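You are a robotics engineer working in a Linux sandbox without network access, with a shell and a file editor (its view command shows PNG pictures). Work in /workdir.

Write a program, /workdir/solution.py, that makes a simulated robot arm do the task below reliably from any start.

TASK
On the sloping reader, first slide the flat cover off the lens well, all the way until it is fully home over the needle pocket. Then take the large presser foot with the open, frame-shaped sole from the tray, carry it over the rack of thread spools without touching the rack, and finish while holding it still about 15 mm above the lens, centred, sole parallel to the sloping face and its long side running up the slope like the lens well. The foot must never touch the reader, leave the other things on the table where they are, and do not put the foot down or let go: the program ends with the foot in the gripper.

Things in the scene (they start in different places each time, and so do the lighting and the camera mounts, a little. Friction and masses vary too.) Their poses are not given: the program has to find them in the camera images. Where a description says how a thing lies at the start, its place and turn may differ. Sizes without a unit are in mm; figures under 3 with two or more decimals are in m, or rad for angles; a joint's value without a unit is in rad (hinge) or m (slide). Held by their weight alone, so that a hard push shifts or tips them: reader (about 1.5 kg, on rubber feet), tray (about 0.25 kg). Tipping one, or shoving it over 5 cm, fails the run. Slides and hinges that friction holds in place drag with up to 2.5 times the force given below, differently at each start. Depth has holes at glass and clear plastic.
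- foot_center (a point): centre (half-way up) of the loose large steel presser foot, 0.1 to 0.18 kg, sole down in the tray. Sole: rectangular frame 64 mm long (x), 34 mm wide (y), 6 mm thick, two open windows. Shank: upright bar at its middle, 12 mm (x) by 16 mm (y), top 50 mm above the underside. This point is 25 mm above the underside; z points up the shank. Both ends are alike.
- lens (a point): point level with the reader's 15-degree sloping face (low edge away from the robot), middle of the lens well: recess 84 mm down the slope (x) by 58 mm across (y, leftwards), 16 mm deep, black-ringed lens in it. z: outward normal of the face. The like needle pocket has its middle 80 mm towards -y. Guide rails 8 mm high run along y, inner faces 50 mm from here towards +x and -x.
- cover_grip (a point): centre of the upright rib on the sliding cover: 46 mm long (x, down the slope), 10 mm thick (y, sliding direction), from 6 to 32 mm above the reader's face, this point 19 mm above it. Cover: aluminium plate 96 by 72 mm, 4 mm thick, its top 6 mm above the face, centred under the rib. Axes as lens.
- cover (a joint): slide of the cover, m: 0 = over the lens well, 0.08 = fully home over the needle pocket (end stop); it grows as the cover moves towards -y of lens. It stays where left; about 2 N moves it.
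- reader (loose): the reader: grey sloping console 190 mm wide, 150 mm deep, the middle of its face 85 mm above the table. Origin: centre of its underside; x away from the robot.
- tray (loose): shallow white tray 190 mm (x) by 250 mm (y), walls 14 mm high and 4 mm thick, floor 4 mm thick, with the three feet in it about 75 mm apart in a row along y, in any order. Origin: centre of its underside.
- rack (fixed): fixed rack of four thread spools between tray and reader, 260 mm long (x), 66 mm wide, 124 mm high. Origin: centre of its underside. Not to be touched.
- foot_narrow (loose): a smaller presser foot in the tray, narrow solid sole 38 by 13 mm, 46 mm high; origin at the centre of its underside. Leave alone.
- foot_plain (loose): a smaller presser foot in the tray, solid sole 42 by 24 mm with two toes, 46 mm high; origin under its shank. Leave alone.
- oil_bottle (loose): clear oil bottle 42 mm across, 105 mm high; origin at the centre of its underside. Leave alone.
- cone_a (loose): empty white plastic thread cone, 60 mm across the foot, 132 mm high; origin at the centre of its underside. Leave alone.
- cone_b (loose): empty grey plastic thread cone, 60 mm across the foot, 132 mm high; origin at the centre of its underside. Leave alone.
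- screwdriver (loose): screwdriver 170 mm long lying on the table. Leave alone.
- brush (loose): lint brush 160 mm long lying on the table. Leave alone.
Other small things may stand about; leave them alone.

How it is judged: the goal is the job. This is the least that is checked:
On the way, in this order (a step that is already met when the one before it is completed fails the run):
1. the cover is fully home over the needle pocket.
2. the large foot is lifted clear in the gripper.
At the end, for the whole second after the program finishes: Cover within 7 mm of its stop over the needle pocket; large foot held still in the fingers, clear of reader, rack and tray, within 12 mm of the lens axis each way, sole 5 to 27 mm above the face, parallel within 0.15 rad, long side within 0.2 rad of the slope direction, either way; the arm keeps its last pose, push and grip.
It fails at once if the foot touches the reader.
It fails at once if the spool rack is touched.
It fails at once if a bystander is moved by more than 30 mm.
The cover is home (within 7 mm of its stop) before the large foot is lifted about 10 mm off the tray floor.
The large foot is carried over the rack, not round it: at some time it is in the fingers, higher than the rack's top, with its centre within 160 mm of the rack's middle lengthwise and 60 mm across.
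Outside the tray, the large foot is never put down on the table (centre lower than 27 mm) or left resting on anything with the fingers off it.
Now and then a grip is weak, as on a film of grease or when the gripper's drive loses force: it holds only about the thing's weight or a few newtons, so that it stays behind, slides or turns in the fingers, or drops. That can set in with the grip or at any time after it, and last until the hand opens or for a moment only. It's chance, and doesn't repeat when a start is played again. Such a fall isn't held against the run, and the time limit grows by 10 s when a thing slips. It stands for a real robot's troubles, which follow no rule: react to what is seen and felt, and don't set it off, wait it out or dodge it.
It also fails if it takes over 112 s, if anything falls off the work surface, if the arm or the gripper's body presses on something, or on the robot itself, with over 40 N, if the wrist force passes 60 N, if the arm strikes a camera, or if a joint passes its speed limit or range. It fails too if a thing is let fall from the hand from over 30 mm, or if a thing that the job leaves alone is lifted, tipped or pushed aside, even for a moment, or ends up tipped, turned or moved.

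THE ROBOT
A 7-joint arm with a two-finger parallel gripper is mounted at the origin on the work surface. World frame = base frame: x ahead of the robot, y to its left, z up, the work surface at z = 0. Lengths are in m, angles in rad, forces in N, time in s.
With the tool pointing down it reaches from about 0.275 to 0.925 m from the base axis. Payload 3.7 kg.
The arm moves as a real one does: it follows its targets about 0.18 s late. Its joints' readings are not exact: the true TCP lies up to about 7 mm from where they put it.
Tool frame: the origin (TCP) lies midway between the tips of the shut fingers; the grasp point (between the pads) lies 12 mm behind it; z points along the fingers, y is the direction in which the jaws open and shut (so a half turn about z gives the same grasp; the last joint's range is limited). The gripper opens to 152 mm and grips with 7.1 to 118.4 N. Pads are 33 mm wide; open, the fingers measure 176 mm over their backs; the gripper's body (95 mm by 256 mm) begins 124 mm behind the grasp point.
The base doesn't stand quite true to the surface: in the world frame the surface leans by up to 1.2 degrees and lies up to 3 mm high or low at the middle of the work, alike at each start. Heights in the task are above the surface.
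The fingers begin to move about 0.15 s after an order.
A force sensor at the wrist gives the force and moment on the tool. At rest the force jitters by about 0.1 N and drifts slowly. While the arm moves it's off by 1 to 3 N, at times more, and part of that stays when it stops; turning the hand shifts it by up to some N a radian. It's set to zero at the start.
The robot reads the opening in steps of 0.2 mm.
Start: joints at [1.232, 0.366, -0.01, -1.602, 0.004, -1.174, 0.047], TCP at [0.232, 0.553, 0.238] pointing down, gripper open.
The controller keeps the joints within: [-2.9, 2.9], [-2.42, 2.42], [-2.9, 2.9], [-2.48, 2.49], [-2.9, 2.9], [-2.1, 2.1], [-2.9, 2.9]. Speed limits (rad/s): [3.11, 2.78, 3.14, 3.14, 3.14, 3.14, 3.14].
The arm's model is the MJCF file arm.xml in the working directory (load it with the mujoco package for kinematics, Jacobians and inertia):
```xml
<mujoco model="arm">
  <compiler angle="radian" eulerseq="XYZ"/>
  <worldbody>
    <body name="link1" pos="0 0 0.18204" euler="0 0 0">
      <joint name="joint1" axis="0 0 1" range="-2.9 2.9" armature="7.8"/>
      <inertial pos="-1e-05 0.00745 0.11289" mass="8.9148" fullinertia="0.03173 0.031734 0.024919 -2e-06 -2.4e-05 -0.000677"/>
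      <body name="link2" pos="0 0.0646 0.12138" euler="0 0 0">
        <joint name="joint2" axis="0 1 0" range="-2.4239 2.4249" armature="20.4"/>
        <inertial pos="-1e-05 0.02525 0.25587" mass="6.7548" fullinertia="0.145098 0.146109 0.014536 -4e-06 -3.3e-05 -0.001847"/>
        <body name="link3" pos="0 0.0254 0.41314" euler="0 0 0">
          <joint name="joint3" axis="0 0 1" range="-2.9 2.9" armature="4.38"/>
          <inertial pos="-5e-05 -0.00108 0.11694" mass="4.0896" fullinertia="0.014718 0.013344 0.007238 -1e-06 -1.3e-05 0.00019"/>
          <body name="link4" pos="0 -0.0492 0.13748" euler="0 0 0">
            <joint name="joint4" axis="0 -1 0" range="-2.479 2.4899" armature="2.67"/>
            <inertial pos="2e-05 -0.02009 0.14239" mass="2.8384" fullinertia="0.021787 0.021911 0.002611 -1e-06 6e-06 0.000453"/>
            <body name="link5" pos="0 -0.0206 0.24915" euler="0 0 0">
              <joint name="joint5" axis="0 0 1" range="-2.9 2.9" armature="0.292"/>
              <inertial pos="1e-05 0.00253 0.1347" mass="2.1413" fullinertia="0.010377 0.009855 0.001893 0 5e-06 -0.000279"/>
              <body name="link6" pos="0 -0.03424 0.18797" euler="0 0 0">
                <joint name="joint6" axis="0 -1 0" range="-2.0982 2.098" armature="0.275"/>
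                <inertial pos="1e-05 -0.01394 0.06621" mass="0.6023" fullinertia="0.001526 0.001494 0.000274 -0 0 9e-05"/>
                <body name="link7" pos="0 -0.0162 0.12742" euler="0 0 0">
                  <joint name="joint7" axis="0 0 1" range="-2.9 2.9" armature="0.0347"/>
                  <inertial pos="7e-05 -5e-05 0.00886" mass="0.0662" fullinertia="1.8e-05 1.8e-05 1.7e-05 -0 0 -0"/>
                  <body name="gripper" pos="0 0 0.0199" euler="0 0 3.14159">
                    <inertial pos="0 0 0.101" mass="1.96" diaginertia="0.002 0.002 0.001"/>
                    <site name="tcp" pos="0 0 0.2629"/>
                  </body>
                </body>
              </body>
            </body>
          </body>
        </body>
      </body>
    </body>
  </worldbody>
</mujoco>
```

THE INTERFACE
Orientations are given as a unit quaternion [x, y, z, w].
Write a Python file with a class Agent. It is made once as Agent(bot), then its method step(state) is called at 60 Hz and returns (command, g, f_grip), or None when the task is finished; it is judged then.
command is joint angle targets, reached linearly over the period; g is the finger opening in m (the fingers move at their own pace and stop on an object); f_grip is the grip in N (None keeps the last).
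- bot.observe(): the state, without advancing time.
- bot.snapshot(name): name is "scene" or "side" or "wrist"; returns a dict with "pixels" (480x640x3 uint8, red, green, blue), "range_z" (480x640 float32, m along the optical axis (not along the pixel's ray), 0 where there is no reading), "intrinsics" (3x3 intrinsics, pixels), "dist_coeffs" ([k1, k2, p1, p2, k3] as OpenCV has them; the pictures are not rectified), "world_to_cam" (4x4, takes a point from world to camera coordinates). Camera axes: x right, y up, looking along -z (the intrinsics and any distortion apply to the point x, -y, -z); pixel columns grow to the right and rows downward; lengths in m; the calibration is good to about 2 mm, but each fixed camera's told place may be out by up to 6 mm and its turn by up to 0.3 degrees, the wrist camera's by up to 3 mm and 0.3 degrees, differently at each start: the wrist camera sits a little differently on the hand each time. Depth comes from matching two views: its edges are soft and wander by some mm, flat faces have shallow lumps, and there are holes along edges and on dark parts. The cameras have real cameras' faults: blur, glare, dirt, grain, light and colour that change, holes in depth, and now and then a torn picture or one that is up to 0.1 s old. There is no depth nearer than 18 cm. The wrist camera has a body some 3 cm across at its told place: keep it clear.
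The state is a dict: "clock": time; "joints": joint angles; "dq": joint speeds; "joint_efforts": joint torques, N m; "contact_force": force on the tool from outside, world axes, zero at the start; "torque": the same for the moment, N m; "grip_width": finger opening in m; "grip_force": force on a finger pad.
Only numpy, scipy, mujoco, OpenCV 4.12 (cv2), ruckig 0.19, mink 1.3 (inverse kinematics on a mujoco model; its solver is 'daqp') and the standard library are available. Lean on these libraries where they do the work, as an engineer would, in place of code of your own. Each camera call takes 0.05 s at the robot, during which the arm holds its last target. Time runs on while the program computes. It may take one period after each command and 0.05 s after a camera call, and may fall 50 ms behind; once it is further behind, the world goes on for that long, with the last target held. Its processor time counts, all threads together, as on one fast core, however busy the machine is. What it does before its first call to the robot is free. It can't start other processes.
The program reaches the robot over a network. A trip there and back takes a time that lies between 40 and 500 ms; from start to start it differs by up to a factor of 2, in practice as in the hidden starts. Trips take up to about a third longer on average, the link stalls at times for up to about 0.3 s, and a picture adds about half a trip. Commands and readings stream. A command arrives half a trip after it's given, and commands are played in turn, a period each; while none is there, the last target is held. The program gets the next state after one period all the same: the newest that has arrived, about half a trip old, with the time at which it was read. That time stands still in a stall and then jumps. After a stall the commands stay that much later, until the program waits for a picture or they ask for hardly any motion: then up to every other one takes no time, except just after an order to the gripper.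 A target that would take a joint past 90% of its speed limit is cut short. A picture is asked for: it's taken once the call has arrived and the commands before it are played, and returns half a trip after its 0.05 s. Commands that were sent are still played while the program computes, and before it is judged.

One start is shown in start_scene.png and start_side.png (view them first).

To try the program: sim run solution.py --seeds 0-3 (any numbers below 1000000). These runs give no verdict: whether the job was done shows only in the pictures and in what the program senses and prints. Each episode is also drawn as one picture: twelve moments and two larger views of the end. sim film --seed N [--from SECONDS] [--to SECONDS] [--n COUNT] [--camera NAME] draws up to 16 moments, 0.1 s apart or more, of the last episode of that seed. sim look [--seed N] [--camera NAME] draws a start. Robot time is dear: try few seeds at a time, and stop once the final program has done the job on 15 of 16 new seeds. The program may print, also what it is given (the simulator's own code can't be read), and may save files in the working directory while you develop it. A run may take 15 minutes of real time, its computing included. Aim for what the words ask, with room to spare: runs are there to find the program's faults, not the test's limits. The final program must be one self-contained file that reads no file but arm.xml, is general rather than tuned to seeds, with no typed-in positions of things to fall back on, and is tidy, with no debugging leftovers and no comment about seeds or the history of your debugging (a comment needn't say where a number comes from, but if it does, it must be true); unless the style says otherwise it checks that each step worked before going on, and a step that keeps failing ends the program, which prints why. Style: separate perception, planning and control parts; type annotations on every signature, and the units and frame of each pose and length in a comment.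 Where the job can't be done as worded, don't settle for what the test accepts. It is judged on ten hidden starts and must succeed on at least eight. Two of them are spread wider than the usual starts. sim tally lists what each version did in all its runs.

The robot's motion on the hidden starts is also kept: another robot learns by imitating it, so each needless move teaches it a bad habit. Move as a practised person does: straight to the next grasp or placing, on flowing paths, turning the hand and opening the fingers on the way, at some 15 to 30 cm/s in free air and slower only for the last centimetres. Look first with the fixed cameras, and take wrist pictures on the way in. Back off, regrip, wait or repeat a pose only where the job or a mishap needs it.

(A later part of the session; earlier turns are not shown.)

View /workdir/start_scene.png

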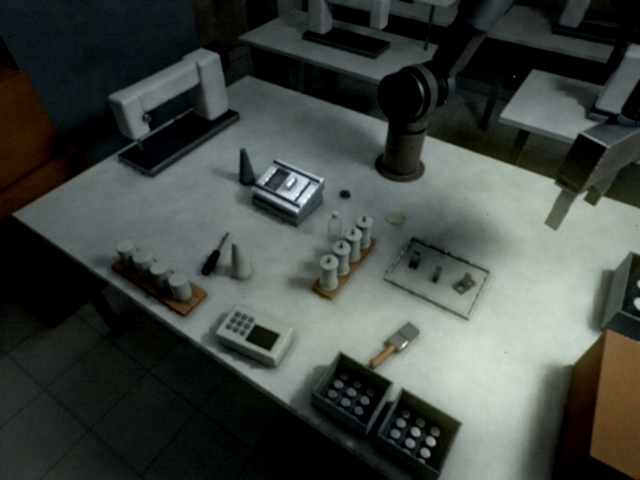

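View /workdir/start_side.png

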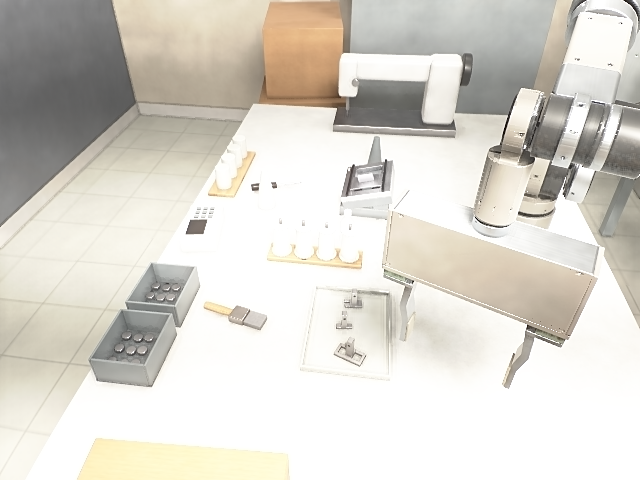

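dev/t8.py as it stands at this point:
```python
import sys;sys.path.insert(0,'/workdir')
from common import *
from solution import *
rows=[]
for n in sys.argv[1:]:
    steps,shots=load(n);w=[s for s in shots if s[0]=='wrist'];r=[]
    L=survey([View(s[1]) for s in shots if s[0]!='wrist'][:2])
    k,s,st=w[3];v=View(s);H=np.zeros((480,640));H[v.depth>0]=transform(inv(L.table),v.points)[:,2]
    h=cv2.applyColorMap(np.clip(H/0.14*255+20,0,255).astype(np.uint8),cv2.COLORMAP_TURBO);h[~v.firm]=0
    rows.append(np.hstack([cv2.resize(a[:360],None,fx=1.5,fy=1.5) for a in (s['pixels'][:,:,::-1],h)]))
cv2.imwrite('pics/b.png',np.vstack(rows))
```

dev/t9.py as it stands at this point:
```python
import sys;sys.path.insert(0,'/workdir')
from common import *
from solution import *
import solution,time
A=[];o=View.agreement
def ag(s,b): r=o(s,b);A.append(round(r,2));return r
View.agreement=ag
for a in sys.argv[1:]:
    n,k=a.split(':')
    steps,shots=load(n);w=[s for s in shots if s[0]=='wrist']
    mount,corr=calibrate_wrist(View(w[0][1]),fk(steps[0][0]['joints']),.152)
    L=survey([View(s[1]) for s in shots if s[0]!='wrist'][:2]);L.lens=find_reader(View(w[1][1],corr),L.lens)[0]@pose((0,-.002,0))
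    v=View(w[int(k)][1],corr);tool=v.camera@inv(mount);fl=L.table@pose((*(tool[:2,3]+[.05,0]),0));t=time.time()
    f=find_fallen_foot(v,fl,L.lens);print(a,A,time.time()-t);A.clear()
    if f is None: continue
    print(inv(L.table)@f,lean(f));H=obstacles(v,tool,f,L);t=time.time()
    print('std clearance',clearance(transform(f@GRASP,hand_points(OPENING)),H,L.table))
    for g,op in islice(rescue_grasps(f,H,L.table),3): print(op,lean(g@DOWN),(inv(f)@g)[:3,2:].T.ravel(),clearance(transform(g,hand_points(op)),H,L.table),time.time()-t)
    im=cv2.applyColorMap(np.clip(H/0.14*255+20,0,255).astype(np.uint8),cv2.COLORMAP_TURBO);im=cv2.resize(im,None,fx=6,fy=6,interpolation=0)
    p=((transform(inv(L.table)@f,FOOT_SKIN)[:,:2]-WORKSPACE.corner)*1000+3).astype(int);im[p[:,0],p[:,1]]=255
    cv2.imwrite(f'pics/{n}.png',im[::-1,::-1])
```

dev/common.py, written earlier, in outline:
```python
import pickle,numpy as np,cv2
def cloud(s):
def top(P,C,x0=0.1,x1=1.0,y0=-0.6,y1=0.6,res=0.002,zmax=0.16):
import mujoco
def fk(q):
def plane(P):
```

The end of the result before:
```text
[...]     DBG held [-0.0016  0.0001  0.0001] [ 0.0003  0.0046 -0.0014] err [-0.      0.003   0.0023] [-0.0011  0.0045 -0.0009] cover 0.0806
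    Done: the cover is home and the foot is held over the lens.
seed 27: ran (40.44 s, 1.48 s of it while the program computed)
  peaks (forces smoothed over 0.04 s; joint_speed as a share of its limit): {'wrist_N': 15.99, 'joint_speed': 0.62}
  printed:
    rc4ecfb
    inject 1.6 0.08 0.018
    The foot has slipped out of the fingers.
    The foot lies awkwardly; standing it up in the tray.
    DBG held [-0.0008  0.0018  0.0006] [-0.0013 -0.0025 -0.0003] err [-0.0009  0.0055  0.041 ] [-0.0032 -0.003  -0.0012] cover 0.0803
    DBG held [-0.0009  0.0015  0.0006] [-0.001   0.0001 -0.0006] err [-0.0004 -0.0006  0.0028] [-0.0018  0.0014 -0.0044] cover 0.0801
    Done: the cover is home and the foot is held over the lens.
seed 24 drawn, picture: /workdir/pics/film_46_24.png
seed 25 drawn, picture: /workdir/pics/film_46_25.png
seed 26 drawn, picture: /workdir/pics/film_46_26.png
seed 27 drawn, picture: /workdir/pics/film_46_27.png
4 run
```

```bash
cd /workdir; python dev/t8.py r7792d1; cp pics/b.png pics/c.png; OMP_NUM_THREADS=1 python dev/t9.py r7792d1:3 r7792d1:5 r7792d1:7; python - <<'E'
import sys;sys.path.insert(0,'dev')
from common import *
steps,shots=load('r0e7ace');F=np.array([s['contact_force'] for s,c in steps]);k=np.linalg.norm(F,axis=1).argmax()
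for s,c in steps[k-30:k+60:6]: print(round(s['clock'],2),s['contact_force'].round(1),round(s['grip_force'],1),round(s['grip_width']*1000,1),fk(s['joints'])[:3,3])
E
```

View /workdir/pics/c.png

View /workdir/pics/r5057ec.png

```text
r7792d1:3 [0.07, 0.09] 0.9726269245147705
r7792d1:5 [] 0.5184586048126221
r7792d1:7 [0.19] 1.284618616104126
21.61 [ 2.8  2.4 15.6] 7.9 0.5 [ 0.4775 -0.258   0.1081]
21.7 [ 2.9  2.5 15.4] 7.9 0.5 [ 0.4775 -0.258   0.1081]
21.8 [ 2.8  2.5 15.5] 7.9 0.5 [ 0.4775 -0.258   0.1081]
21.85 [ 2.9  2.5 15.4] 7.9 0.5 [ 0.4775 -0.258   0.1081]
21.95 [ 2.9  2.4 15.3] 7.9 0.5 [ 0.4775 -0.258   0.1081]
22.15 [ 8.4 -3.6 35. ] 17.5 28.5 [ 0.4777 -0.2593  0.1085]
22.22 [4.2 0.3 2.7] 2.0 35.6 [ 0.4766 -0.2588  0.1097]
22.32 [ 0.6  1.9 -3. ] 0.0 37.7 [ 0.4705 -0.2583  0.1195]
22.4 [ 5.3 -0.7 -0.2] 0.0 38.0 [ 0.4703 -0.2607  0.1363]
23.4 [ 0.2 -0.  -0.2] 0.0 38.0 [ 0.4068 -0.2562  0.1862]
23.5 [-0.2 -0.  -0.1] 0.0 38.0 [ 0.4068 -0.2562  0.1865]
23.57 [-0.1 -0.  -0.2] 0.0 38.0 [ 0.4067 -0.2562  0.1867]
23.67 [-0.  -0.2 -0.1] 0.0 38.0 [ 0.4067 -0.2562  0.1867]
23.8 [-0.1 -0.  -0. ] 0.0 38.0 [ 0.4067 -0.2563  0.1868]
23.88 [-0.1 -0.  -0. ] 0.0 38.0 [ 0.4067 -0.2563  0.1868]
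```

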